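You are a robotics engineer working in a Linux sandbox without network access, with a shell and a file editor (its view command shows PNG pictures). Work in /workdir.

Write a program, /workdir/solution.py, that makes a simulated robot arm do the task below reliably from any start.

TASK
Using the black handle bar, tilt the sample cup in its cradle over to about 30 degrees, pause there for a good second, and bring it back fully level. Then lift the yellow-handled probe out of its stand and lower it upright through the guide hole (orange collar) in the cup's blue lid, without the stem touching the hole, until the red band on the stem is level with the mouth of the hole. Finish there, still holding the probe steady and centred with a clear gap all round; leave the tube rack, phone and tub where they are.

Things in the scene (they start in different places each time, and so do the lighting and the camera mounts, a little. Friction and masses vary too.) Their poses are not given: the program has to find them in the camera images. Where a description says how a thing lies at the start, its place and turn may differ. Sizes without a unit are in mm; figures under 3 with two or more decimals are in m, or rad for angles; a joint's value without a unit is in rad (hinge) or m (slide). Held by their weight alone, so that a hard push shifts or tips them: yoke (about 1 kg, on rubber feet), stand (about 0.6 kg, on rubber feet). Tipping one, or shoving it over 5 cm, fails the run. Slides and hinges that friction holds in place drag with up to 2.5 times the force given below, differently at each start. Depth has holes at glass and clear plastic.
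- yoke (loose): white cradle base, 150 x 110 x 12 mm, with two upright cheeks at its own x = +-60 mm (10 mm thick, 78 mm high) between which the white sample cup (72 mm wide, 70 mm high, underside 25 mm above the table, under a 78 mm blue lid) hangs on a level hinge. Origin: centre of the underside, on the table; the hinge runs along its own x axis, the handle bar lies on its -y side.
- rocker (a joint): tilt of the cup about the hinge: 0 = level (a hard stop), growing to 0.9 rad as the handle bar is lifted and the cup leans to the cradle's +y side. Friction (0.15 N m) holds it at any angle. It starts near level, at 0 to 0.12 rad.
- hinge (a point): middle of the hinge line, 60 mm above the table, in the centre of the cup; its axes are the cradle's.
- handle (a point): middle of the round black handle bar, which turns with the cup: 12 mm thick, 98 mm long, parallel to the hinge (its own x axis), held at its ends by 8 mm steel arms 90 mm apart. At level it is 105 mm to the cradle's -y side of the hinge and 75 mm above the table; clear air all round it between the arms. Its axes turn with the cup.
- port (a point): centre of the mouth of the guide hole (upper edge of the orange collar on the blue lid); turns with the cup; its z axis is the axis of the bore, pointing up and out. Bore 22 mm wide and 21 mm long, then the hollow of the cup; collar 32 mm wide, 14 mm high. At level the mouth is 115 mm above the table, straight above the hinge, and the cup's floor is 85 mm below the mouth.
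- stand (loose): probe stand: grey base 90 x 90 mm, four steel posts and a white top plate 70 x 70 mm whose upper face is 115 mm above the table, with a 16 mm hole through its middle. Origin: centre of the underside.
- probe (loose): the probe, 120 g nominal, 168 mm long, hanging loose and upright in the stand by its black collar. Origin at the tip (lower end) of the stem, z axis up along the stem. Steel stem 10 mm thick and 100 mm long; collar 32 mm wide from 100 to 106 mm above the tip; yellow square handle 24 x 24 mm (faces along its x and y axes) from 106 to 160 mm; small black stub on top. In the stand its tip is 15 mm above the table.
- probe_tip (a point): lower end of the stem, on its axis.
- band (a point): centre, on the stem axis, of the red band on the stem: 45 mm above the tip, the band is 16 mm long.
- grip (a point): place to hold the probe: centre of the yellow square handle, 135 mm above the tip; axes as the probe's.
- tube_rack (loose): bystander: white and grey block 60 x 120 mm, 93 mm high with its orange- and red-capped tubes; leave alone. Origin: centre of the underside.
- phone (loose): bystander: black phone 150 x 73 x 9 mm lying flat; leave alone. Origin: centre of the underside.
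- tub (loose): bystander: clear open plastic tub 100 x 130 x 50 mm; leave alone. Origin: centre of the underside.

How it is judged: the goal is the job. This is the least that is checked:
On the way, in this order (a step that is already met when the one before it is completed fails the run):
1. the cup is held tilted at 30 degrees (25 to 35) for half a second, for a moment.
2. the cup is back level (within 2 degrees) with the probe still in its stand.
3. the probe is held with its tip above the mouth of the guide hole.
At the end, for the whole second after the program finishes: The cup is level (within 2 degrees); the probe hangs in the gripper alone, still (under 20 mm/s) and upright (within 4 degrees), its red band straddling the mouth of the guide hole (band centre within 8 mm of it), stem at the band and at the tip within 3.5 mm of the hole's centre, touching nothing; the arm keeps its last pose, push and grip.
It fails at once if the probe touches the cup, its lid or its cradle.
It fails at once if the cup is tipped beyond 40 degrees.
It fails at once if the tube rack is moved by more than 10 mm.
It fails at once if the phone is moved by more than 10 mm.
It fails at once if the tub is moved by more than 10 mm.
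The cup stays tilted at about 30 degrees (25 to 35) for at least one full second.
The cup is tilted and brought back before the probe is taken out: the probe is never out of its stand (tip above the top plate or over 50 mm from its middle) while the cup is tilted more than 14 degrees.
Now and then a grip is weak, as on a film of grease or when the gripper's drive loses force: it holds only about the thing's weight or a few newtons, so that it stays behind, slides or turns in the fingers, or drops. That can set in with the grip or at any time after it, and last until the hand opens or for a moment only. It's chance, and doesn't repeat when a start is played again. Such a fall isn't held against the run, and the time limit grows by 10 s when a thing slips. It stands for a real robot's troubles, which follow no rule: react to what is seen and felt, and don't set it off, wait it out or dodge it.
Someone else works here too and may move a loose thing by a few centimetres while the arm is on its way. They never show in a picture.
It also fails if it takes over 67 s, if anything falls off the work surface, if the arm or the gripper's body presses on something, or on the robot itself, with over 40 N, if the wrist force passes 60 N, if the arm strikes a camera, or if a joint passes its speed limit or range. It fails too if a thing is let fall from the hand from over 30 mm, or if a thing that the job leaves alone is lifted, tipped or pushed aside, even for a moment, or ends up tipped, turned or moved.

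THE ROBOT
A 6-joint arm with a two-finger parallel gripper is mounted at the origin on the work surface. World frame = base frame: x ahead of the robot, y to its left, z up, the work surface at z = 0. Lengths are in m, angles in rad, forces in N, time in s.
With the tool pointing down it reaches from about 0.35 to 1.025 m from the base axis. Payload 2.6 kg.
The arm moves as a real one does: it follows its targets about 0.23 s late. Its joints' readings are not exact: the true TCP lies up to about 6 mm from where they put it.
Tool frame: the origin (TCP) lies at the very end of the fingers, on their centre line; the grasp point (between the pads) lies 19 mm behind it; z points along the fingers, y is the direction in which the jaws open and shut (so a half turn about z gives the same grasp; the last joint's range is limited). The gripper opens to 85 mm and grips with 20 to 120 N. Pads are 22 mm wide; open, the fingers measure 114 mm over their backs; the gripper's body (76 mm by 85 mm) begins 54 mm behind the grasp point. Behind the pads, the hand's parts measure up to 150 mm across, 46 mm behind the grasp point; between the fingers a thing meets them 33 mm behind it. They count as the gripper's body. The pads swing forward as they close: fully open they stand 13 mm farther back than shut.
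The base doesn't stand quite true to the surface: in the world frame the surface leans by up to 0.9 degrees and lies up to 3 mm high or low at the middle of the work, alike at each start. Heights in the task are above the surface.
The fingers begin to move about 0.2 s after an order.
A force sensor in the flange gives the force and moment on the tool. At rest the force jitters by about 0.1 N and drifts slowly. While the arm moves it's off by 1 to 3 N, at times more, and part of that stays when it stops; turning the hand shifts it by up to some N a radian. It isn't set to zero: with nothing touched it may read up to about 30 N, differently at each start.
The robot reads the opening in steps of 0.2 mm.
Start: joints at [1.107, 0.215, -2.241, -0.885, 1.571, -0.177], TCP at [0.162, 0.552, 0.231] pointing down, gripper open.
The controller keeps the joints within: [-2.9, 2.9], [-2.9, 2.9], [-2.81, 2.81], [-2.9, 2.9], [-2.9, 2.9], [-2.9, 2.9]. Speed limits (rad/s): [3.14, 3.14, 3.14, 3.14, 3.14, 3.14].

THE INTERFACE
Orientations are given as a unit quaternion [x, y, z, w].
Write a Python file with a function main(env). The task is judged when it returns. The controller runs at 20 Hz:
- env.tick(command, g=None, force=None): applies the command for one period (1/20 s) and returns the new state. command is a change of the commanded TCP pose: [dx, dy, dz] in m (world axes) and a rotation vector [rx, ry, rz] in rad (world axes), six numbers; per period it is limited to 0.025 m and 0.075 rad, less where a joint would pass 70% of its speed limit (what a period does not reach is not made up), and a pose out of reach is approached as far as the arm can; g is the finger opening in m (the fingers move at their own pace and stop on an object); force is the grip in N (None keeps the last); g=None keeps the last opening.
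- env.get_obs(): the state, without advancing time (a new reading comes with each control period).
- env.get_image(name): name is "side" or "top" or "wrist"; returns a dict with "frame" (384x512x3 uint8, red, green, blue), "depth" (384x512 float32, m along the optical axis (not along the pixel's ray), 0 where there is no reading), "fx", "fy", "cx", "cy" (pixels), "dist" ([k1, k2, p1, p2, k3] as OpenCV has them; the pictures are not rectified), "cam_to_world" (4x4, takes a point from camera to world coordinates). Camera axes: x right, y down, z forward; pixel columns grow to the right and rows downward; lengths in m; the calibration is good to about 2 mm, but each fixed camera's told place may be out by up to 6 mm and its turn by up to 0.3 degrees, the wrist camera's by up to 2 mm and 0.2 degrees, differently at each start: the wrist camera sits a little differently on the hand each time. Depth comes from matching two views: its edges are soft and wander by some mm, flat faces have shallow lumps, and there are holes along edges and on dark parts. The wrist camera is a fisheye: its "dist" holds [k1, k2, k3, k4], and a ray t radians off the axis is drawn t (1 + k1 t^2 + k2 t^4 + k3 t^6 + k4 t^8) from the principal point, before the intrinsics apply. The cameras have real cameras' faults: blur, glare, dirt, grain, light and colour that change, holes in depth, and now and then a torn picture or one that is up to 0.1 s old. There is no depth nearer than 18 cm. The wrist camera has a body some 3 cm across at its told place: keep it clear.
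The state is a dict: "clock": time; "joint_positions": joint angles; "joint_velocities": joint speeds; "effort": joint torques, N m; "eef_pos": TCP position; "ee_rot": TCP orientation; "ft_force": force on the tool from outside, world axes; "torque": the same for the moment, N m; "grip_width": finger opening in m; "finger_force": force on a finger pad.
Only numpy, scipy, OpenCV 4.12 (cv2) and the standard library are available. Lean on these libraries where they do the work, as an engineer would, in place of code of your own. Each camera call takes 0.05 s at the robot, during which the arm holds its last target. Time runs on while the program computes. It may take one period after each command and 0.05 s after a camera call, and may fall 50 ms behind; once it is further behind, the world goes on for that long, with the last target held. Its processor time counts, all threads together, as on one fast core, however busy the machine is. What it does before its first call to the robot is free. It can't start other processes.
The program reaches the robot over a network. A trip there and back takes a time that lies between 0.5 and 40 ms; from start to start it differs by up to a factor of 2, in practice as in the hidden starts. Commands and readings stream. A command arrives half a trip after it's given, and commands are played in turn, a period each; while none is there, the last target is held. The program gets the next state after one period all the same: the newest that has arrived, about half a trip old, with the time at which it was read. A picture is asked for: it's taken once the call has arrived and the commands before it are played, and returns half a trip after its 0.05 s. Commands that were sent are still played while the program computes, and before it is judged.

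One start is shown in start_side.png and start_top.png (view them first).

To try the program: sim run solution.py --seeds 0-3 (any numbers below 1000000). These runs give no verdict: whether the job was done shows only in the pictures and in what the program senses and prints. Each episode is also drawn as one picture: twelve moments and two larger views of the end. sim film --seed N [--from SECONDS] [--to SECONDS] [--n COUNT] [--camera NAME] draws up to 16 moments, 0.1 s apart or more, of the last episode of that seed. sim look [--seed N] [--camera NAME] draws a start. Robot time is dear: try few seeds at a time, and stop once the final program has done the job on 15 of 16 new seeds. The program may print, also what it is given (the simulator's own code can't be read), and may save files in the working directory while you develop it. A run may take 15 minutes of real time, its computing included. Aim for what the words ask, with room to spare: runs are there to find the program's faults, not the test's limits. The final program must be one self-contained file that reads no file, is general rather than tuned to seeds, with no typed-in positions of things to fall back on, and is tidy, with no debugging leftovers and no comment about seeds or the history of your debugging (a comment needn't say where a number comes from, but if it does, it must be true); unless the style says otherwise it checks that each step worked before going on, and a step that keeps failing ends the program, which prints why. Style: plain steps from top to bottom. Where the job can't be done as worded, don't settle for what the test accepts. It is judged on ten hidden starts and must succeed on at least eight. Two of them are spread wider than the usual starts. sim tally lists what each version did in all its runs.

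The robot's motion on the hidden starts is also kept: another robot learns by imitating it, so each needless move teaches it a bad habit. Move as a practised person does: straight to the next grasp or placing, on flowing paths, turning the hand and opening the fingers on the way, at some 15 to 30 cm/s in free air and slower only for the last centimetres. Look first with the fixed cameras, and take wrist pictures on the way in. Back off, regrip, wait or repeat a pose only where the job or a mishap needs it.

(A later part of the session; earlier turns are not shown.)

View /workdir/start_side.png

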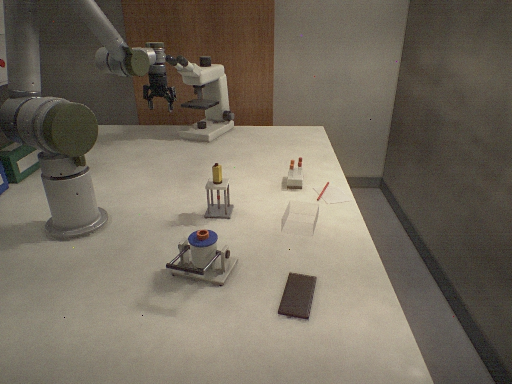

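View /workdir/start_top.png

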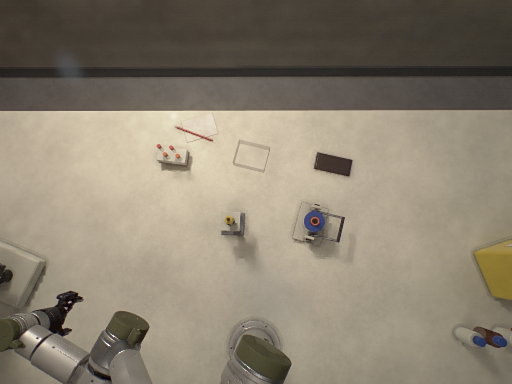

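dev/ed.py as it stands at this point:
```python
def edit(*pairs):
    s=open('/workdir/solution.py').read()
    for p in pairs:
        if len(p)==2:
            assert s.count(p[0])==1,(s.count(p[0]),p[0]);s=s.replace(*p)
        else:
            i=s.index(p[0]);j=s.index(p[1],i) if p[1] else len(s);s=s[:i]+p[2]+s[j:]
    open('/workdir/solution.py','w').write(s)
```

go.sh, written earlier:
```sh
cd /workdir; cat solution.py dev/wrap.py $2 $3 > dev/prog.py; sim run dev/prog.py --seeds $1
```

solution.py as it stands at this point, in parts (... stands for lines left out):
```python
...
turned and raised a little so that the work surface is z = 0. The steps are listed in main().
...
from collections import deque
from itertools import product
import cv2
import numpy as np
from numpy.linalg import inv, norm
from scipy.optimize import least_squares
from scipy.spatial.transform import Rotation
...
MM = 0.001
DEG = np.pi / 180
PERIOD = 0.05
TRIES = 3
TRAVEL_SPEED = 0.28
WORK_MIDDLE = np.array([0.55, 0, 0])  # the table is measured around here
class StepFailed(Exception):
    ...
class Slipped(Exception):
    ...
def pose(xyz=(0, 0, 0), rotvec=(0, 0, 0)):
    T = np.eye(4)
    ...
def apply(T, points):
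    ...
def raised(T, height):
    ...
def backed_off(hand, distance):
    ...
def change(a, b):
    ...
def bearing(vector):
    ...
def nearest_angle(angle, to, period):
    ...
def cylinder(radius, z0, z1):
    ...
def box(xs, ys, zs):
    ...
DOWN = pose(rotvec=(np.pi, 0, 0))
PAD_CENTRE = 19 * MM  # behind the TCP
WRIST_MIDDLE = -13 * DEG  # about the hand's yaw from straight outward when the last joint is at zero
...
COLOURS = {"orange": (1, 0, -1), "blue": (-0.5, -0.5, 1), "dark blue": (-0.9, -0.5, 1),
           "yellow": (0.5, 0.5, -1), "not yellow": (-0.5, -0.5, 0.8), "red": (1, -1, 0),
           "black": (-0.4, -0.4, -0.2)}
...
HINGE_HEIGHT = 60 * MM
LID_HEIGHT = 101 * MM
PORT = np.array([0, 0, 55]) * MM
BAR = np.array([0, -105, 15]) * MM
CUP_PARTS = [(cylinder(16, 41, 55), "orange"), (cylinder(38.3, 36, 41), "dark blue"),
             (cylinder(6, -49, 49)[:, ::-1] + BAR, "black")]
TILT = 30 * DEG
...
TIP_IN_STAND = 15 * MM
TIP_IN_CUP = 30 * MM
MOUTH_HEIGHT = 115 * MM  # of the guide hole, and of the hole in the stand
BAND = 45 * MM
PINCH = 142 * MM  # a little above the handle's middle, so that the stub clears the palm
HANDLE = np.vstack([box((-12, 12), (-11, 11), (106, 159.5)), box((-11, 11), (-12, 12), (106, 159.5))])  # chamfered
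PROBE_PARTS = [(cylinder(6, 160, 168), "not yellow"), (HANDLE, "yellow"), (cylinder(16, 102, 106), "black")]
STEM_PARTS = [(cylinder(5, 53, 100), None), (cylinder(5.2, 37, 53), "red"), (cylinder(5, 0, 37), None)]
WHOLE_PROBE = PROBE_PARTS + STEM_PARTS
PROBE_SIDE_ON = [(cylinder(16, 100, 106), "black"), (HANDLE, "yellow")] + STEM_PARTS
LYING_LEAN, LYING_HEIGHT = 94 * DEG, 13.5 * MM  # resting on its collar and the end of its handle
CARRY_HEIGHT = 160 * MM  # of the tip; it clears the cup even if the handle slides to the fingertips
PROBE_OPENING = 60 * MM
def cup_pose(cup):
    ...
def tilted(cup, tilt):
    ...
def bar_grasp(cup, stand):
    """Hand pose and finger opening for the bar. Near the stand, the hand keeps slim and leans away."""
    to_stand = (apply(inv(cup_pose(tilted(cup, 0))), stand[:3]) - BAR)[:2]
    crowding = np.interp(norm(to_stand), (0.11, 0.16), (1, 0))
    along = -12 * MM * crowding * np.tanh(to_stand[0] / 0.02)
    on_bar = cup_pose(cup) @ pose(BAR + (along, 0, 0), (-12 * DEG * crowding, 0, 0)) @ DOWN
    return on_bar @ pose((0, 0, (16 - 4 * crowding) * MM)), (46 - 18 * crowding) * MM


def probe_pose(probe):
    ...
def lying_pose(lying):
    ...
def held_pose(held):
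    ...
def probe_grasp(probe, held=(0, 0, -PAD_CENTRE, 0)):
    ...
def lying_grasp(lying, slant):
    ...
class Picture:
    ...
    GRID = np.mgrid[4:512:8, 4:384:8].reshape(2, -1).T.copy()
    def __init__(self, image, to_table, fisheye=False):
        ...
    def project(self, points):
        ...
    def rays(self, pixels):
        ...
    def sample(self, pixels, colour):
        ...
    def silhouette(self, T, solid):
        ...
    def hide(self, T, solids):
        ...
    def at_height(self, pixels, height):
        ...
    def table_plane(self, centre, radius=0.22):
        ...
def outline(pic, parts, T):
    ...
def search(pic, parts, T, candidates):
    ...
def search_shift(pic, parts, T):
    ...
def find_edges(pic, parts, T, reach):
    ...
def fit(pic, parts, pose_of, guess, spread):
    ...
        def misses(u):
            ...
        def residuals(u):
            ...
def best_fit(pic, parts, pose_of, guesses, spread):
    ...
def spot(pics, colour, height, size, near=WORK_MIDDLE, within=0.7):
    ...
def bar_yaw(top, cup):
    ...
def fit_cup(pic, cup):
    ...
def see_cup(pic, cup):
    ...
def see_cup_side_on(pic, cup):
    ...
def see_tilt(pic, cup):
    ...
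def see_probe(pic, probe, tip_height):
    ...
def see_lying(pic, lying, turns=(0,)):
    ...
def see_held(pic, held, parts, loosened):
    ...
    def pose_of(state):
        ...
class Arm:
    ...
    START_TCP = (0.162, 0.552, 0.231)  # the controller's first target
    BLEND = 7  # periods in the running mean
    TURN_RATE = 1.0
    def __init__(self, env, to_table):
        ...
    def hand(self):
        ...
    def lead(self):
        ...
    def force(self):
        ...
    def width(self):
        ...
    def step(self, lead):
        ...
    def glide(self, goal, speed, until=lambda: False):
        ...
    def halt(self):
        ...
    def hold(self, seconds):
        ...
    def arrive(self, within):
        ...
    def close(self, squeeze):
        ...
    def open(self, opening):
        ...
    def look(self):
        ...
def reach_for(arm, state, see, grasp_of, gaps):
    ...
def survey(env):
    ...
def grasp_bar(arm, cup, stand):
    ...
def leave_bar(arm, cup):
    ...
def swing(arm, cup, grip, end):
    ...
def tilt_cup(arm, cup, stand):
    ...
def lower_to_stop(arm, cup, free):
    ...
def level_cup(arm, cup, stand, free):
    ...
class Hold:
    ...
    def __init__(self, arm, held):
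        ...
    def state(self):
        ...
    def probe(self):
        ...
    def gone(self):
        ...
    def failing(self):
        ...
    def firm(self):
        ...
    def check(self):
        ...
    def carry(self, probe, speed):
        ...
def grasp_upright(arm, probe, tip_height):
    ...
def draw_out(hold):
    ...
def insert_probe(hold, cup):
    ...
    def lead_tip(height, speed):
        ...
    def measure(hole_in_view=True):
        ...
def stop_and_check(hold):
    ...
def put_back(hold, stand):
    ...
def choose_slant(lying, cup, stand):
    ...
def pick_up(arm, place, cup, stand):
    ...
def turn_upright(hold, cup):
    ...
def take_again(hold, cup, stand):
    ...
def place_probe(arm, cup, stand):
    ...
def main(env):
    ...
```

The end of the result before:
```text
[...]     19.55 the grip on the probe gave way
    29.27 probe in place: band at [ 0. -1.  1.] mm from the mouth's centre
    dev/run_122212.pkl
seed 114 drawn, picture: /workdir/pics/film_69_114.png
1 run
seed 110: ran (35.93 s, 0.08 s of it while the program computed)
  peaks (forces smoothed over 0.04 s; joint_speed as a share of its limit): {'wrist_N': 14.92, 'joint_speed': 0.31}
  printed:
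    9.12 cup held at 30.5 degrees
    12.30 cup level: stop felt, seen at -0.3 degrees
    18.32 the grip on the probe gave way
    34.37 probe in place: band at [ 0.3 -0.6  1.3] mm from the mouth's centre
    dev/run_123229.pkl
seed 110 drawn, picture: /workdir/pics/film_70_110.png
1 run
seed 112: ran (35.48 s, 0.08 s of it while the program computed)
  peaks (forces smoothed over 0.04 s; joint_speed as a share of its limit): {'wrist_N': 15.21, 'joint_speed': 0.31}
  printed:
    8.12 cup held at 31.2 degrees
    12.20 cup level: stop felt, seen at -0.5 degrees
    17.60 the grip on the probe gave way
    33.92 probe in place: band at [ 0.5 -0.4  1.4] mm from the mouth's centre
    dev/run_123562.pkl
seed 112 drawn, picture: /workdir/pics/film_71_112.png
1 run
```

```bash
cd /workdir/dev; python3 - <<'E'
from ed import edit
edit(('''    return on_bar @ pose((0, 0, (16 - 4 * crowding) * MM)), (46''','''    half_turn = np.pi if np.cos(cup[3] - bearing(cup) - WRIST_MIDDLE) < -0.3 else 0
    return on_bar @ pose((0, 0, (16 - 4 * crowding) * MM), (0, 0, half_turn)), (46'''))
E
cd ..; cat > dev/gap.py <<'E'
_ins=insert_probe
def insert_probe(hold,cup):
    _ins(hold,cup);arm=hold.arm;arm.hold(1);c=arm.lead;h0=arm.hand;b=apply(held_pose(hold.state),(0,0,.035));out=[]
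    for d in (1,0,0),(-1,0,0),(0,1,0),(0,-1,0):
        m=np.array(arm.state['torque'])
        arm.glide(c@pose(np.array(d)*.013),.004,until=lambda:norm(arm.state['torque']-m)>.25)
        out.append(round(float(apply(inv(h0)@arm.hand,b)@d-b@d)*1e3,1));arm.glide(c,.02);arm.hold(1.2)
    print('gaps +x -x +y -y',out)
E
sh dev/go.sh 7-9 dev/gap.py; sed -n '/^# -* moving/,$p' solution.py; awk 'length>120' solution.py; wc -l solution.py
```

```text
seed 7: ran (39.5 s, 0.12 s of it while the program computed)
  peaks (forces smoothed over 0.04 s; joint_speed as a share of its limit): {'wrist_N': 14.73, 'joint_speed': 0.44}
  printed:
    9.20 cup held at 30.0 degrees
    12.54 cup level: stop felt, seen at 0.9 degrees
    22.03 probe in place: band at [ 0.  -0.6  1.4] mm from the mouth's centre
    37.93 gaps +x -x +y -y [6.1, 7.2, 5.6, 7.6]
    dev/run_122819.pkl
seed 8: ran (39.93 s, 0.05 s of it while the program computed)
  peaks (forces smoothed over 0.04 s; joint_speed as a share of its limit): {'wrist_N': 17.21, 'joint_speed': 0.34}; upsets: ['yoke was moved 16 mm at 3.4 s']
  printed:
    9.04 cup held at 29.9 degrees
    12.58 cup level: stop felt, seen at -0.0 degrees
    22.33 probe in place: band at [ 0.5 -0.4  1.4] mm from the mouth's centre
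    38.43 gaps +x -x +y -y [5.4, 8.3, 6.5, 6.3]
    dev/run_124045.pkl
seed 9: ran (41.62 s, 0.1 s of it while the program computed)
  peaks (forces smoothed over 0.04 s; joint_speed as a share of its limit): {'wrist_N': 13.7, 'joint_speed': 0.22}; upsets: ['yoke was moved 22 mm at 4.8 s']
  printed:
    10.19 cup held at 31.9 degrees
    13.22 cup level: stop felt, seen at 0.4 degrees
    24.09 probe in place: band at [ 0.1 -1.1  1. ] mm from the mouth's centre
    40.09 gaps +x -x +y -y [6.2, 7.1, 5.6, 7.3]
    dev/run_124903.pkl
seed 7 drawn, picture: /workdir/pics/film_74_7.png
seed 8 drawn, picture: /workdir/pics/film_74_8.png
seed 9 drawn, picture: /workdir/pics/film_74_9.png
3 run
# ---------------------------------------------------------------- moving

class Arm:
    """Moves a lead pose along straight lines and commands its running mean, which rounds the corners."""

    START_TCP = (0.162, 0.552, 0.231)  # the controller's first target
    BLEND = 7  # periods in the running mean
    TURN_RATE = 1.0

    def __init__(self, env, to_table):
        self.env, self.to_table = env, to_table
        self.state = env.get_obs()
        self.hand_in_camera = inv(to_table @ np.array(env.get_image("wrist")["cam_to_world"])) @ self.hand
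        self.target = to_table @ pose(self.START_TCP, (0, 0, bearing(self.hand[:, 0]))) @ DOWN
        self.leads = deque([self.target] * self.BLEND, self.BLEND)
        self.pad_forces = []  # readings since the grip was last known to be good
        self.first_force = self.force
        self.opening = self.squeeze = None

    @property
    def hand(self):
        return self.to_table @ pose(self.state["eef_pos"], Rotation.from_quat(self.state["ee_rot"]).as_rotvec())

    @property
    def lead(self):
        return self.leads[-1]

    @property
    def force(self):
        return np.array(self.state["ft_force"])

    @property
    def width(self):
        return self.state["grip_width"]

    def step(self, lead):
        self.leads.append(lead)
        leads = np.array(self.leads)
        target = pose(leads[:, :3, 3].mean(axis=0), Rotation.from_matrix(leads[:, :3, :3]).mean().as_rotvec())
        command = np.array(change(self.target, target)) @ self.to_table[:3, :3]
        self.state = self.env.tick(command.ravel(), g=self.opening, force=self.squeeze)
        self.target = target
        self.pad_forces.append(self.state["finger_force"])

    def glide(self, goal, speed, until=lambda: False):
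        """Lead to a goal. Returns False if the condition cut the move short."""
        start = self.lead
        shift, turn = change(start, goal)
        count = int(max(norm(shift) / speed, norm(turn) / self.TURN_RATE) / PERIOD) + 1
        for done in np.arange(1, count + 1) / count:
            lead = pose(rotvec=turn * done) @ start
            lead[:3, 3] = start[:3, 3] + shift * done
            self.step(lead)
            if until():
                self.halt()
                return False
        return True

    def halt(self):
        """Drop the motion that is still to come and stay at the last target."""
        self.leads.extend([self.target] * self.BLEND)

    def hold(self, seconds):
        for _ in range(round(seconds / PERIOD)):
            self.step(self.lead)

    def arrive(self, within):
        """Let the hand catch up with the lead."""
        for _ in range(25):
            if norm(change(self.hand, self.lead)[0]) < within:
                return
            self.step(self.lead)
        if norm(change(self.hand, self.lead)[0]) > 6 * MM and norm(self.force - self.first_force) < 15:
            # Nothing is in the way, so the controller cut a move short at a limit: make up for it.
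            goal, self.target = self.lead, self.hand
            self.halt()
            self.glide(goal, 0.05)

    def close(self, squeeze):
        """Close the fingers and return the opening at which they stop."""
        self.opening, self.squeeze = 0.0, squeeze
        widths = [self.width]
        for _ in range(40):
            self.step(self.lead)
            widths.append(self.width)
            if widths[-1] < widths[0] - 2 * MM and np.ptp(widths[-3:]) < 0.5 * MM:
                break
        del self.pad_forces[:-1]
        return self.width

    def open(self, opening):
        """Open the fingers and return as soon as they have let go."""
        clear = min(self.width + 3 * MM, opening - 2 * MM)
        self.opening = opening
        for _ in range(20):
            if self.width > clear:
                return
            self.step(self.lead)

    def look(self):
        """A wrist picture, with the hand's pose at that moment and the gripper masked out."""
        pic = Picture(self.env.get_image("wrist"), self.to_table, fisheye=True)
        self.state = self.env.get_obs()
        pic.hand = pic.camera @ self.hand_in_camera
        pic.hide(pic.hand, [box((-38, 38), (-60, 60), (-100, -73))])
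        for side in (-1, 1):
            inner = side * (self.width / 2 / MM - 2)
            pic.hide(pic.hand, [box((-13, 13), (inner, inner + side * 17), (-45, 0)),
                                box((-21, 21), (inner + side * 6, side * 80), (-90, -36))])
        return pic


def reach_for(arm, state, see, grasp_of, gaps):
    """Come down on a thing through the given gaps, looking at each. Returns its state at the grasp."""
    grasp, arm.opening = grasp_of(state)
    arm.glide(backed_off(grasp, gaps[0]), TRAVEL_SPEED)
    free = arm.force
    stage, found = 0, False
    for _ in range(TRIES * len(gaps)):
        seen = see(arm.look(), state)
        if seen is None and gaps[stage] < 0.06:
            seen = see(arm.look(), state)
        if seen is not None:
            state, found = seen, True
        if not found:
            arm.hold(0.15)
            continue
        grasp, arm.opening = grasp_of(state)
        lined_up = seen is not None and norm((inv(arm.lead) @ grasp)[:2, 3]) < 8 * MM
        if lined_up and gaps[stage] == 0:
            arm.glide(grasp, 0.05)
            return state
        if lined_up or gaps[stage] >= 0.06:
            stage += 1
        else:
            stage = sum(gap >= 0.06 for gap in gaps) - 1  # lost or moved: line up again, clear of it
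        speed = 0.07 + 1.2 * gaps[stage]
        if not arm.glide(backed_off(grasp, gaps[stage]), speed, until=lambda: arm.force[2] > free[2] + 9):
            stage = 1
            arm.glide(backed_off(arm.lead, 0.06), 0.15)
        if gaps[stage] == 0:
            arm.arrive(10 * MM)
    raise StepFailed("the wrist camera cannot line the hand up on the thing to be grasped")


# ---------------------------------------------------------------- the steps

def survey(env):
    """Find the table's plane, the cup and the probe with the fixed cameras."""
    for _ in range(2 * TRIES):
        images = [env.get_image(name) for name in ("top", "side")]
        planes = [Picture(image, np.eye(4)).table_plane(WORK_MIDDLE, 0.4) for image in images]
        dx, dy, height = np.mean(planes, axis=0)
        to_table = pose(WORK_MIDDLE) @ inv(pose(WORK_MIDDLE + (0, 0, height), (dy, -dx, 0)))
        top, side = (Picture(image, to_table) for image in images)
        lid = spot((top, side), "blue", LID_HEIGHT, 78 * MM)
        handle = spot((top, side), "yellow", TIP_IN_STAND + PINCH, 28 * MM)
        if lid is not None and handle is not None:
            cup = np.array([*lid[:2], HINGE_HEIGHT, 0, 3 * DEG])
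            cup[3] = bar_yaw(top, cup)
            return to_table, cup, np.array([*handle[:2], TIP_IN_STAND, bearing(handle)])
    raise StepFailed("the fixed cameras do not show the blue lid and the yellow handle")


def grasp_bar(arm, cup, stand):
    """Take hold of the handle bar. Returns the cup's state and the force reading of the free hand."""
    for _ in range(TRIES):
        cup = reach_for(arm, cup, see_cup, lambda state: bar_grasp(state, stand), (0.17, 0.11, 0.06, 0.03, 0))
        free = arm.force
        if 8 * MM < arm.close(30) < 16 * MM:
            return cup, free
        cup = leave_bar(arm, cup)
    raise StepFailed("the fingers keep missing the handle bar")


def leave_bar(arm, cup):
    """Let go of the bar, rise clear of it and see how the cup was left."""
    arm.open(30 * MM)
    arm.glide(backed_off(arm.lead, 0.17), TRAVEL_SPEED)
    for _ in range(2 * TRIES):
        seen = see_tilt(arm.look(), cup)
        if seen is not None:
            if abs(seen[4] - cup[4]) < 2.5 * DEG:
                return seen
            cup = tilted(cup, seen[4])  # not as expected: the next picture must agree
    raise StepFailed("the cup is not to be seen after letting go of its bar")


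def swing(arm, cup, grip, end):
    """Lead the hand round the hinge, turning it with the cup."""
    for tilt in np.linspace(cup[4], end, int(abs(end - cup[4]) / (25 * DEG * PERIOD)) + 2)[1:]:
        arm.step(cup_pose(tilted(cup, tilt)) @ grip)


def tilt_cup(arm, cup, stand):
    """Tilt the cup and pause there. Ends holding the bar; returns what grasp_bar returns."""
    for _ in range(TRIES):
        cup, free = grasp_bar(arm, cup, stand)
        # A close view misjudges the tilt itself, but hardly by how much it changes.
        before = see_tilt(arm.look(), cup)
        bias = 0 if before is None else before[4] - cup[4]
        swing(arm, cup, inv(cup_pose(cup)) @ arm.lead, TILT)
        cup = tilted(cup, TILT)
        tilts = []
        for pause in (0.8, 0.4, 0.4):
            if arm.width > 8 * MM:
                arm.hold(pause)
                seen = see_tilt(arm.look(), cup)
                tilts += [] if seen is None else [seen[4] - bias]
        if arm.width > 8 * MM and tilts and -3 * DEG < np.median(tilts) - TILT < 5 * DEG:
            print(f"cup held at {np.median(tilts) / DEG:.1f} degrees")
            return cup, free
        if arm.width > 8 * MM and not tilts and min(arm.pad_forces) > 20:
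            print("cup held tilted: hidden from the camera, but the grip stayed firm")
            return cup, free
        print("the bar slipped while tilting; taking it again")
        cup = leave_bar(arm, cup)
    raise StepFailed("the cup does not follow the hand to 30 degrees")


def lower_to_stop(arm, cup, free):
    """Swing the cup back, the last degrees slowly, until its hard stop is felt."""
    grip = inv(cup_pose(cup)) @ arm.lead
    slow_from = min(cup[4], 3 * DEG)
    swing(arm, cup, grip, slow_from)
    pushes = []
    for tilt in np.arange(slow_from, -5.5 * DEG, -3 * DEG * PERIOD):
        arm.step(cup_pose(tilted(cup, tilt)) @ grip)
        pushes.append(arm.force[2] - free[2])
        if len(pushes) > 8:
            friction = np.clip(np.median(pushes[-14:-3]), 3, 5.5)
            if min(pushes[-2:]) > friction + 3:
                arm.halt()
                return True
    return False


def level_cup(arm, cup, stand, free):
    """Bring the cup back onto its stop and let go of the bar."""
    for attempt in range(TRIES):
        if attempt:
            print("the cup is not level yet; taking the bar again")
            cup, free = grasp_bar(arm, cup, stand)
        felt = lower_to_stop(arm, cup, free)
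        cup = leave_bar(arm, tilted(cup, 0))
        if cup[4] < (3 if felt else 0.5) * DEG:
            print(f"cup level: stop {'felt' if felt else 'not felt'}, seen at {cup[4] / DEG:.1f} degrees")
            return tilted(cup, 0)
    raise StepFailed("the cup does not come back level")


class Hold:
    """How the probe sits in the hand, kept up to date from the pad force and wrist pictures."""

    def __init__(self, arm, held):
        self.arm = arm
        self.views = deque([np.array(held)], 5)
        self.slips = 0

    @property
    def state(self):
        return np.median(self.views, axis=0)

    @property
    def probe(self):
        """The pose that the probe is being led to."""
        return self.arm.lead @ held_pose(self.state)

    def gone(self):
        return self.arm.width < 18 * MM

    def failing(self):
        return self.gone() or max(self.arm.pad_forces[-5:]) < 7

    def firm(self):
        """Whether the grip is fit to go on with after a slip."""
        squeezing = not self.gone() and self.arm.state["finger_force"] > 30
        return squeezing and self.state[2] < 4 * MM and self.slips < 3

    def check(self):
        """Look at the probe. A slip is taken into account if it is over and the grip is still good.

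        Returns the picture with the probe masked out.
        """
        for _ in range(TRIES):
            pic = self.arm.look()
            if self.gone():
                break
            parts = PROBE_SIDE_ON if self.state[3] > 55 * DEG else WHOLE_PROBE
            seen = see_held(pic, self.state, parts, loosened=min(self.arm.pad_forces) < 40)
            if seen is None:
                continue
            moved = seen - self.state
            if norm(moved[:3]) < 2.5 * MM and abs(moved[3]) < 2.5 * DEG:
                self.views.append(seen)
                del self.arm.pad_forces[:-5]
                pic.hide(pic.hand @ held_pose(self.state), [solid for solid, _ in WHOLE_PROBE])
                return pic
            print(f"the probe moved {norm(moved[:3]) / MM:.0f} mm in the fingers")
            self.views = deque([seen], 5)
            self.slips += 1
            if not self.firm():
                break
        raise Slipped

    def carry(self, probe, speed):
        """Lead the probe to a pose through free air."""
        arm, free = self.arm, self.arm.force
        goal = probe @ inv(held_pose(self.state))
        if not arm.glide(goal, speed, until=lambda: self.failing() or arm.force[2] > free[2] + 12):
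            if arm.force[2] <= free[2] + 12:
                raise Slipped
            arm.glide(raised(arm.lead, 0.03), 0.15)
            arm.hold(0.4)
            raise StepFailed("the probe or the hand ran into something")


def grasp_upright(arm, probe, tip_height):
    """Take hold of the upright probe from above. Returns where it stood and how it is held."""
    for _ in range(TRIES):
        probe = reach_for(arm, probe, lambda pic, state: see_probe(pic, state, tip_height),
                          lambda state: (probe_grasp(state), PROBE_OPENING), (0.12, 0.07, 0.03, 0))
        if 21 * MM < arm.close(60) < 27 * MM:
            x, _, z = apply(inv(arm.hand) @ probe_pose(probe), (0, 0, PINCH))
            held = see_held(arm.look(), np.array([x, 0, z, 0]), PROBE_PARTS, loosened=False)
            return probe, Hold(arm, (x, 0 if held is None else held[1], z, 0))
        arm.open(PROBE_OPENING)
    raise StepFailed("the fingers keep missing the probe's handle")


def draw_out(hold):
    """Draw the probe straight up out of the hole it stands in."""
    arm = hold.arm
    if not arm.glide(raised(arm.lead, CARRY_HEIGHT - hold.probe[2, 3]), 0.15, until=hold.failing):
        raise Slipped
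    hold.check()
    arm.glide(raised(arm.lead, CARRY_HEIGHT - hold.probe[2, 3]), 0.15)  # makes up for any slide
    arm.arrive(CARRY_HEIGHT - MOUTH_HEIGHT)


def insert_probe(hold, cup):
    """Carry the probe over the guide hole, line it up and lower it until the band is in the mouth."""
    arm = hold.arm
    yaw = bearing(hold.probe[:, 0])
    # With the probe held across the fingers, the hole only comes into view once the stem is in it.
    crosswise = hold.state[3] > 48 * DEG

    def lead_tip(height, speed):
        hold.carry(raised(probe_pose([*apply(cup_pose(cup), PORT), yaw]), height), speed)

    def measure(hole_in_view=True):
        """Look again. Returns the tip's and the band's offsets from the mouth, infinite if unseen."""
        nonlocal cup
        pic = hold.check()
        if hole_in_view:
            seen = see_cup_side_on(pic, cup) if crosswise else see_cup(pic, cup)
            if seen is None:
                return np.full((2, 3), np.inf)
            cup = seen
        return apply(pic.hand @ held_pose(hold.state), [(0, 0, 0), (0, 0, BAND)]) - apply(cup_pose(cup), PORT)

    lead_tip(CARRY_HEIGHT - MOUTH_HEIGHT, TRAVEL_SPEED)
    measure(not crosswise)
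    lead_tip(28 * MM, 0.06)
    measure(not crosswise)
    for _ in range(2 * TRIES):
        lead_tip(12 * MM, 0.05)
        arm.arrive(8 * MM)
        if norm(measure(not crosswise)[:, :2], axis=1).max() < 2 * MM:
            break
        arm.hold(0.15)
    else:
        raise StepFailed("the probe cannot be lined up with the guide hole")
    if cup[4] > 5 * DEG:
        raise StepFailed("the cup is no longer level")

    lead_tip(-25 * MM, 0.06)
    hold.check()
    for _ in range(2 * TRIES):
        lead_tip(-BAND, 0.05)
        arm.hold(0.3)
        arm.arrive(1 * MM)
        offsets = measure()
        if norm(offsets[:, :2], axis=1).max() < 1.5 * MM and abs(offsets[1, 2]) < 2.5 * MM:
            print(f"probe in place: band at {np.round(offsets[1] / MM, 1)} mm from the mouth's centre")
            return
    raise StepFailed("the probe does not come to rest centred in the guide hole")


# ---------------------------------------------------------------- after a slip

def stop_and_check(hold):
    """Bring the hand to rest and see how the probe sits. Returns whether it is still held firmly."""
    hold.arm.arrive(4 * MM)
    try:
        hold.check()
    except Slipped:
        return False
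    return hold.firm()


def put_back(hold, stand):
    """Hang the probe in its stand, short of its seat. It may slide on, so each leg starts with a look."""
    arm = hold.arm
    tip, yaw, free = hold.probe[:3, 3], bearing(hold.probe[:, 0]), arm.force
    route = [(stand[:3] + (0, 0, gap), 0.08) for gap in (45 * MM, 12 * MM)]
    if tip[2] > MOUTH_HEIGHT - 5 * MM or norm(tip[:2] - stand[:2]) > 0.03:
        route = [((*tip[:2], CARRY_HEIGHT), 0.1), ((*stand[:2], MOUTH_HEIGHT + 30 * MM), 0.2),
                 ((*stand[:2], MOUTH_HEIGHT + 10 * MM), 0.06), ((*stand[:2], MOUTH_HEIGHT - 8 * MM), 0.012)] + route
    else:
        route = [(place, speed) for place, speed in route if place[2] < tip[2] - 6 * MM]
    for place, speed in route:
        if hold.gone():
            return
        goal = probe_grasp([*place, yaw], hold.state)
        arm.glide(goal, speed, until=lambda: hold.gone() or arm.force[2] > free[2] + 10)
        if arm.force[2] > free[2] + 10:
            arm.glide(raised(arm.lead, 0.02), 0.15)
            return
        stop_and_check(hold)


def choose_slant(lying, cup, stand):
    """The most slanted grasp of the fallen probe that is within reach and clear of cradle and stand."""
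    posts = [(cup, 0.04, 0.115), (stand, 0.045, 0.115)]  # obstacles: place, radius, height
    frame = np.vstack([box((-45, -15, 15, 45), (-35, -70, -105), [0]), box((-60, 60), (-10, 10), [0])])
    posts += [(place, 0.012, 0.09) for place in apply(cup_pose(cup), frame)]
    balls = [((0, 0, -back), 0.04) for back in (0.11, 0.15, 0.2)]  # the hand: centre, radius
    balls += [(centre, 0.02) for centre in box([0], (-45, 0, 45), (-55, -95))]
    for slant in np.arange(50, -1, -5) * DEG:
        hand = lying_grasp(lying, slant)
        placed = [(apply(hand, centre), radius) for centre, radius in balls]
        clear = all(norm(centre[:2] - place[:2]) > radius + width or centre[2] > radius + height
                    for centre, radius in placed for place, width, height in posts)
        square = abs(hand[:3, 1] @ lying_pose(lying)[:3, 2]) < 0.1
        if clear and (square or slant == 0) and norm(apply(hand, (0, 0, -0.26))[:2]) > 0.36:
            return slant
    raise StepFailed("the probe fell where the hand cannot get at it")


def pick_up(arm, place, cup, stand):
    """Pick the fallen probe up from the table with a slanted hand."""
    arm.glide(pose((*place[:2], 0.22), (0, 0, bearing(place))) @ DOWN, TRAVEL_SPEED)
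    arm.arrive(5 * MM)
    for _ in range(TRIES):
        pic = arm.look()
        guess = np.array([*place[:2], LYING_HEIGHT + pic.table_plane(place)[2], 0, LYING_LEAN, 0])
        lying = see_lying(pic, guess, np.arange(0, 360, 15) * DEG)
        if lying is not None:
            break
    else:
        raise StepFailed("the wrist camera cannot make out how the fallen probe lies")
    slant = choose_slant(lying, cup, stand)
    arm.glide(raised(lying_grasp(lying, slant), 0.17), TRAVEL_SPEED)
    for _ in range(TRIES):
        lying = reach_for(arm, lying, see_lying, lambda state: (lying_grasp(state, slant), 55 * MM),
                          (0.1, 0.06, 0.03, 0))
        if 21 * MM < arm.close(80) < 25 * MM:
            x, _, z = apply(inv(arm.hand), lying[:3])
            pic = arm.look()
            quality, held = fit(pic, PROBE_SIDE_ON, lambda state: pic.hand @ held_pose(state),
                                (x, 0, z, lying[4] - slant), (2 * MM, 2 * MM, 2 * MM, 1 * DEG))
            if quality > 0.4:
                return Hold(arm, held)
        arm.open(55 * MM)
    raise StepFailed("the fingers keep missing the fallen probe")


def turn_upright(hold, cup):
    """Lift the probe off the table and turn it upright. Returns the cup, found again on the way."""
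    arm = hold.arm
    hold.carry(backed_off(arm.lead, 0.1) @ held_pose(hold.state), 0.12)
    hold.carry(raised(hold.probe, 0.12), 0.2)
    turn = nearest_angle(bearing(arm.lead[:, 0]) - bearing(arm.lead[:, 3]), WRIST_MIDDLE, 2 * np.pi)
    yaw = bearing(cup) + np.clip(turn, -1, 1)  # this puts the wrist beyond the cup, within reach
    lookout = pose((*cup[:2], 0.27), (0, 0, yaw)) @ pose((-0.04, -0.06, 0)) @ DOWN
    hold.carry(lookout @ held_pose(hold.state), 0.2)
    arm.arrive(10 * MM)
    for _ in range(TRIES):
        seen = see_cup(hold.check(), cup)
        if seen is not None:
            hold.carry(probe_pose([*seen[:2], CARRY_HEIGHT, yaw]), 0.2)
            return seen
    raise StepFailed("the cup is not to be seen where it stood")


def take_again(hold, cup, stand):
    """Get a sound grip on the probe, wherever it has got to."""
    arm = hold.arm
    if stop_and_check(hold):
        return hold
    put_back(hold, stand)
    if not hold.gone() and hold.probe[2, 3] > stand[2] + 25 * MM:
        hold.slips = 0
        return hold  # the tip met the stand, and the grip bore that
    arm.open(PROBE_OPENING)
    lost_at = arm.hand[:3, 3]
    arm.glide(raised(arm.lead, max(0, 0.26 - lost_at[2])), TRAVEL_SPEED)
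    arm.arrive(20 * MM)
    for _ in range(TRIES):
        pics = [arm.look()] + [Picture(arm.env.get_image(name), arm.to_table) for name in ("top", "side")]
        for home, tip_height in ((stand, TIP_IN_STAND), (cup, TIP_IN_CUP)):
            probe = np.array([*home[:2], tip_height, stand[3]])
            if norm(home[:2] - lost_at[:2]) < 0.15 and see_probe(pics[0], probe, tip_height) is not None:
                return grasp_upright(arm, probe, tip_height)[1]
        place = spot(pics, "yellow", 20 * MM, 32 * MM, near=lost_at, within=0.35)
        if place is not None:
            print("the probe fell on the table; picking it up")
            return pick_up(arm, place, cup, stand)
        arm.glide(backed_off(probe_grasp(stand), 0.14), TRAVEL_SPEED)
        arm.arrive(10 * MM)
        lost_at = stand
    raise StepFailed("the probe fell and is nowhere to be seen")


def place_probe(arm, cup, stand):
    """Take the probe from its stand and hold it in the guide hole, starting afresh after a bad slip."""
    stand, hold = grasp_upright(arm, stand, TIP_IN_STAND)
    for attempt in range(TRIES + 1):
        if attempt:
            print("the grip on the probe gave way")
            hold = take_again(hold, cup, stand)
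        try:
            if hold.probe[2, 2] > np.cos(30 * DEG):
                draw_out(hold)
            else:
                cup = turn_upright(hold, cup)
            insert_probe(hold, cup)
            return
        except Slipped:
            pass
    raise StepFailed("the probe keeps slipping")


def main(env):
    try:
        to_table, cup, stand = survey(env)
        arm = Arm(env, to_table)
        cup, free = tilt_cup(arm, cup, stand)
        cup = level_cup(arm, cup, stand, free)
        place_probe(arm, cup, stand)
    except StepFailed as reason:
        print(f"stopped: {reason}")
981 solution.py
```

```bash
cd /workdir; sim run solution.py --seeds 5000-5007
```

```text
seed 5000: ran (23.15 s)
  peaks (forces smoothed over 0.04 s; joint_speed as a share of its limit): {'wrist_N': 14.31, 'joint_speed': 0.35}; upsets: ['yoke was moved 32 mm at 2.8 s']
  printed:
    cup held at 29.9 degrees
    cup level: stop felt, seen at -0.1 degrees
    probe in place: band at [ 0.  -0.7  1. ] mm from the mouth's centre
seed 5001: ran (23.6 s)
  peaks (forces smoothed over 0.04 s; joint_speed as a share of its limit): {'wrist_N': 14.73, 'joint_speed': 0.27}
  printed:
    cup held at 31.1 degrees
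    cup level: stop felt, seen at 0.1 degrees
    probe in place: band at [ 0.3 -0.7  1.1] mm from the mouth's centre
seed 5002: ran (22.31 s)
  peaks (forces smoothed over 0.04 s; joint_speed as a share of its limit): {'wrist_N': 12.53, 'joint_speed': 0.35}; upsets: ['yoke was moved 31 mm at 2.2 s']
  printed:
    cup held at 31.3 degrees
    cup level: stop felt, seen at 0.5 degrees
    probe in place: band at [ 0.5 -0.7  1.3] mm from the mouth's centre
seed 5003: ran (22.82 s)
  peaks (forces smoothed over 0.04 s; joint_speed as a share of its limit): {'wrist_N': 17.92, 'joint_speed': 0.35}; upsets: ['yoke was moved 25 mm at 3.3 s']
  printed:
    cup held at 30.0 degrees
    cup level: stop felt, seen at -0.0 degrees
    probe in place: band at [ 0.3 -0.4  1.4] mm from the mouth's centre
seed 5004: ran (24.44 s)
  peaks (forces smoothed over 0.04 s; joint_speed as a share of its limit): {'wrist_N': 12.89, 'joint_speed': 0.27}
  printed:
    cup held at 30.2 degrees
    cup level: stop felt, seen at 0.1 degrees
    probe in place: band at [ 0.  -1.   0.9] mm from the mouth's centre
seed 5005: ran (29.4 s)
  peaks (forces smoothed over 0.04 s; joint_speed as a share of its limit): {'wrist_N': 14.55, 'joint_speed': 0.27}
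  printed:
    cup held at 31.5 degrees
    cup level: stop felt, seen at 0.5 degrees
    the grip on the probe gave way
    the probe moved 29 mm in the fingers
    probe in place: band at [ 0.1 -1.   0.6] mm from the mouth's centre
seed 5006: ran (21.72 s)
  peaks (forces smoothed over 0.04 s; joint_speed as a share of its limit): {'wrist_N': 17.08, 'joint_speed': 0.25}
  printed:
    cup held at 30.1 degrees
    cup level: stop felt, seen at 0.2 degrees
    probe in place: band at [ 0.5 -0.2  1. ] mm from the mouth's centre
seed 5007: ran (25.25 s)
  peaks (forces smoothed over 0.04 s; joint_speed as a share of its limit): {'wrist_N': 14.29, 'joint_speed': 0.31}
  printed:
    cup held at 29.1 degrees
    cup level: stop felt, seen at 0.1 degrees
    probe in place: band at [ 0.1 -0.8  1. ] mm from the mouth's centre
seed 5000 drawn, picture: /workdir/pics/film_82_5000.png
seed 5001 drawn, picture: /workdir/pics/film_82_5001.png
seed 5002 drawn, picture: /workdir/pics/film_82_5002.png
seed 5003 drawn, picture: /workdir/pics/film_82_5003.png
seed 5004 drawn, picture: /workdir/pics/film_82_5004.png
seed 5005 drawn, picture: /workdir/pics/film_82_5005.png
seed 5006 drawn, picture: /workdir/pics/film_82_5006.png
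seed 5007 drawn, picture: /workdir/pics/film_82_5007.png
8 run
```

```bash
cd /workdir; sim run solution.py --seeds 5008-5015 | grep -v drawn; python3 - <<'E'
import cv2,numpy as np,glob
ims=[]
for s in range(5000,5016):
    im=cv2.imread(glob.glob('pics/film_*_%d.png'%s)[0])[845:945,236:336];im=cv2.resize(im,None,fx=3.4,fy=3.4,interpolation=cv2.INTER_CUBIC);cv2.putText(im,str(s),(4,20),0,.7,(0,255,255),2);ims.append(im)
cv2.imwrite('dev/a.png',np.vstack([np.hstack(ims[i:i+4]) for i in range(0,16,4)]))
E
cp pics/film_82_5005.png dev/b.png; sim tally | tail -8
```

View /workdir/dev/a.png

View /workdir/dev/b.png

```text
seed 5008: ran (22.93 s)
  peaks (forces smoothed over 0.04 s; joint_speed as a share of its limit): {'wrist_N': 16.19, 'joint_speed': 0.37}
  printed:
    cup held at 30.1 degrees
    cup level: stop felt, seen at 0.2 degrees
    probe in place: band at [ 0.6 -0.3  1.4] mm from the mouth's centre
seed 5009: ran (23.32 s, 0.05 s of it while the program computed)
  peaks (forces smoothed over 0.04 s; joint_speed as a share of its limit): {'wrist_N': 9.01, 'joint_speed': 0.31}; upsets: ['yoke was moved 29 mm at 3.1 s']
  printed:
    cup held at 32.0 degrees
    cup level: stop felt, seen at 0.3 degrees
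    the probe moved 5 mm in the fingers
    probe in place: band at [ 0.5 -0.8  1.3] mm from the mouth's centre
seed 5010: ran (23.74 s)
  peaks (forces smoothed over 0.04 s; joint_speed as a share of its limit): {'wrist_N': 15.53, 'joint_speed': 0.55}; upsets: ['yoke was moved 34 mm at 2.9 s']
  printed:
    cup held at 30.6 degrees
    cup level: stop felt, seen at -0.0 degrees
    probe in place: band at [ 0.3 -0.4  1.6] mm from the mouth's centre
seed 5011: ran (22.18 s, 0.05 s of it while the program computed)
  peaks (forces smoothed over 0.04 s; joint_speed as a share of its limit): {'wrist_N': 17.76, 'joint_speed': 0.28}
  printed:
    cup held at 30.3 degrees
    cup level: stop felt, seen at -0.4 degrees
    probe in place: band at [ 0.5 -0.3  1.3] mm from the mouth's centre
seed 5012: ran (22.46 s)
  peaks (forces smoothed over 0.04 s; joint_speed as a share of its limit): {'wrist_N': 17.18, 'joint_speed': 0.32}
  printed:
    cup held at 31.7 degrees
    cup level: stop felt, seen at 0.5 degrees
    probe in place: band at [ 0.6 -0.3  1.2] mm from the mouth's centre
seed 5013: ran (21.9 s)
  peaks (forces smoothed over 0.04 s; joint_speed as a share of its limit): {'wrist_N': 14.92, 'joint_speed': 0.41}; upsets: ['yoke was moved 25 mm at 3.3 s']
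  printed:
    cup held at 30.4 degrees
    cup level: stop felt, seen at 0.7 degrees
    probe in place: band at [ 0.3 -0.2  1.4] mm from the mouth's centre
seed 5014: ran (23.32 s)
  peaks (forces smoothed over 0.04 s; joint_speed as a share of its limit): {'wrist_N': 19.73, 'joint_speed': 0.46}
  printed:
    cup held at 31.0 degrees
    cup level: stop felt, seen at -0.1 degrees
    probe in place: band at [ 0.6 -0.2  1.3] mm from the mouth's centre
seed 5015: ran (26.12 s)
  peaks (forces smoothed over 0.04 s; joint_speed as a share of its limit): {'wrist_N': 13.53, 'joint_speed': 0.29}; upsets: ['yoke was moved 31 mm at 4.2 s']
  printed:
    cup held at 29.9 degrees
    cup level: stop felt, seen at 0.0 degrees
    probe in place: band at [ 0.3 -0.9  0.9] mm from the mouth's centre
8 run
version 14, dev/prog.py: 1 runs, on seeds 109; peak wrist force 13 N, highest fall 0 mm, largest shift of a thing to be left alone 0 mm
version 15, dev/prog.py: 1 runs, on seeds 110; peak wrist force 15 N, highest fall 0 mm, largest shift of a thing to be left alone 0 mm
version 16, dev/prog.py: 1 runs, on seeds 108; peak wrist force 16 N, highest fall 4 mm, largest shift of a thing to be left alone 0 mm
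version 17, dev/prog.py: 1 runs, on seeds 113; peak wrist force 16 N, highest fall 0 mm, largest shift of a thing to be left alone 0 mm
version 18, dev/prog.py: 1 runs, on seeds 114; peak wrist force 10 N, highest fall 43 mm, largest shift of a thing to be left alone 0 mm
version 19, dev/prog.py: 2 runs, on seeds 110,112; peak wrist force 15 N, highest fall 7 mm, largest shift of a thing to be left alone 0 mm
version 20, dev/prog.py: 3 runs, on seeds 7-9; peak wrist force 17 N, highest fall 0 mm, largest shift of a thing to be left alone 0 mm
version 21, solution.py as it stands: 16 runs, on seeds 5000-5015; peak wrist force 20 N, highest fall 0 mm, largest shift of a thing to be left alone 0 mm
```

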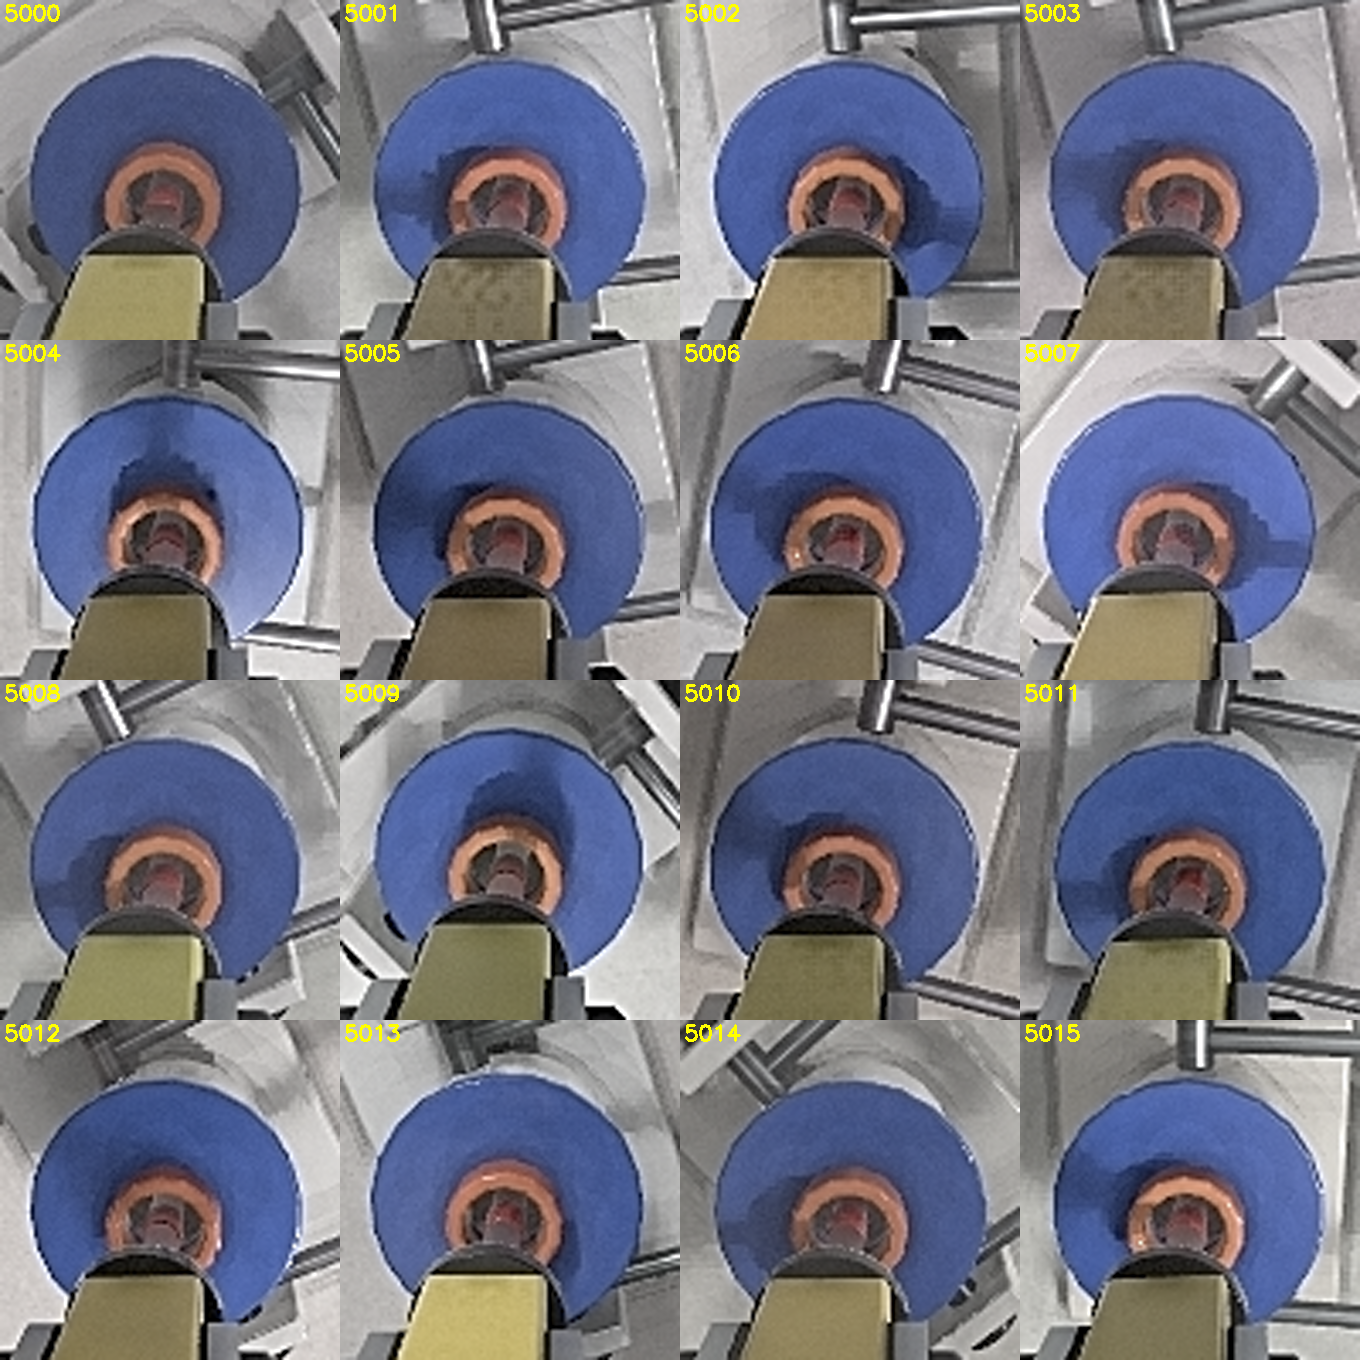

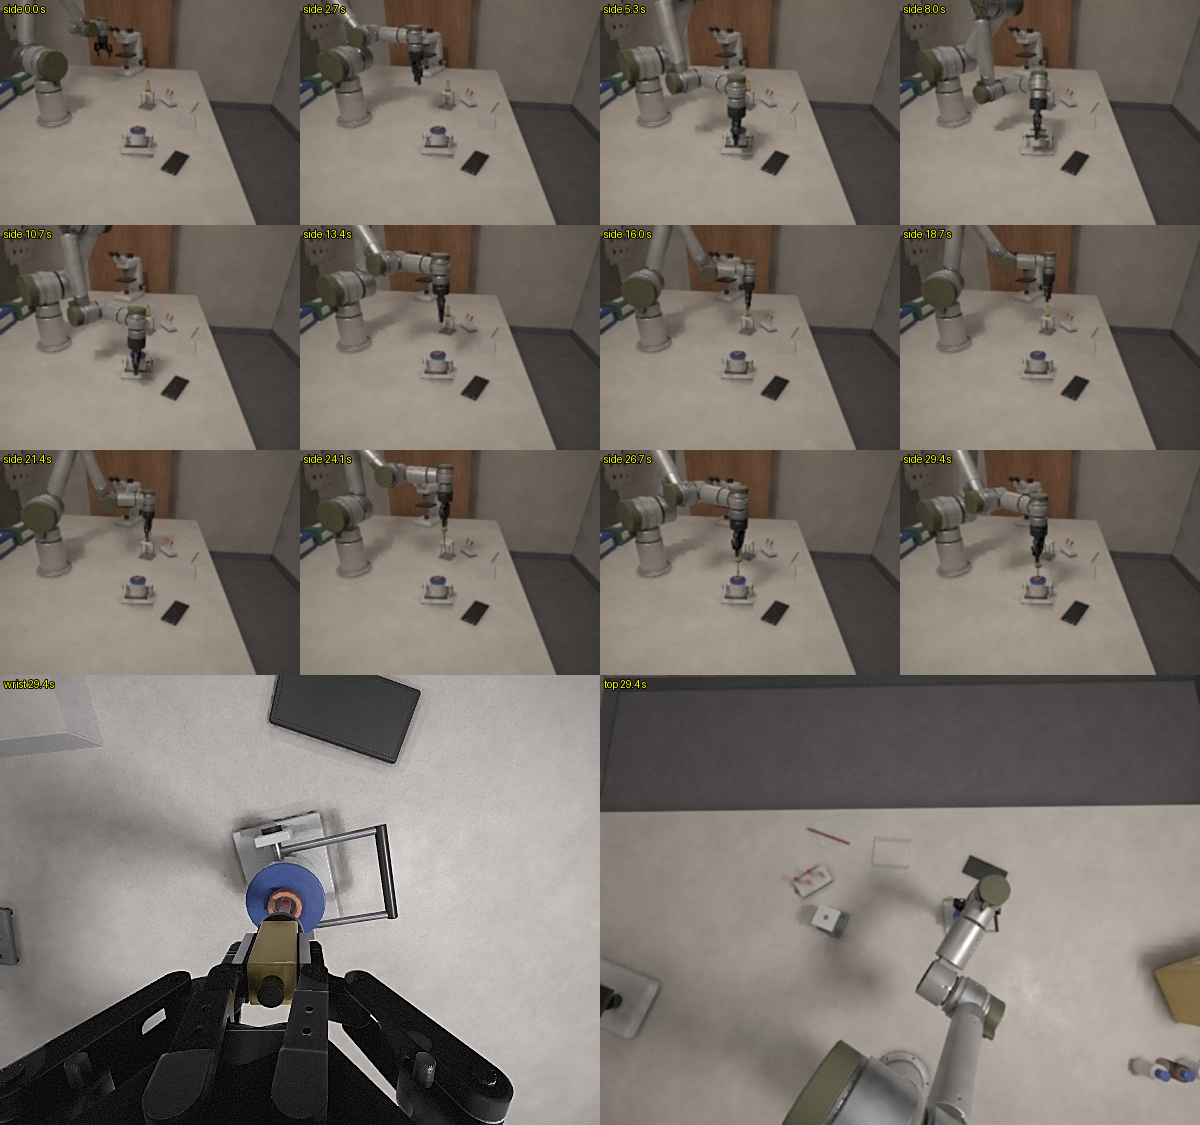

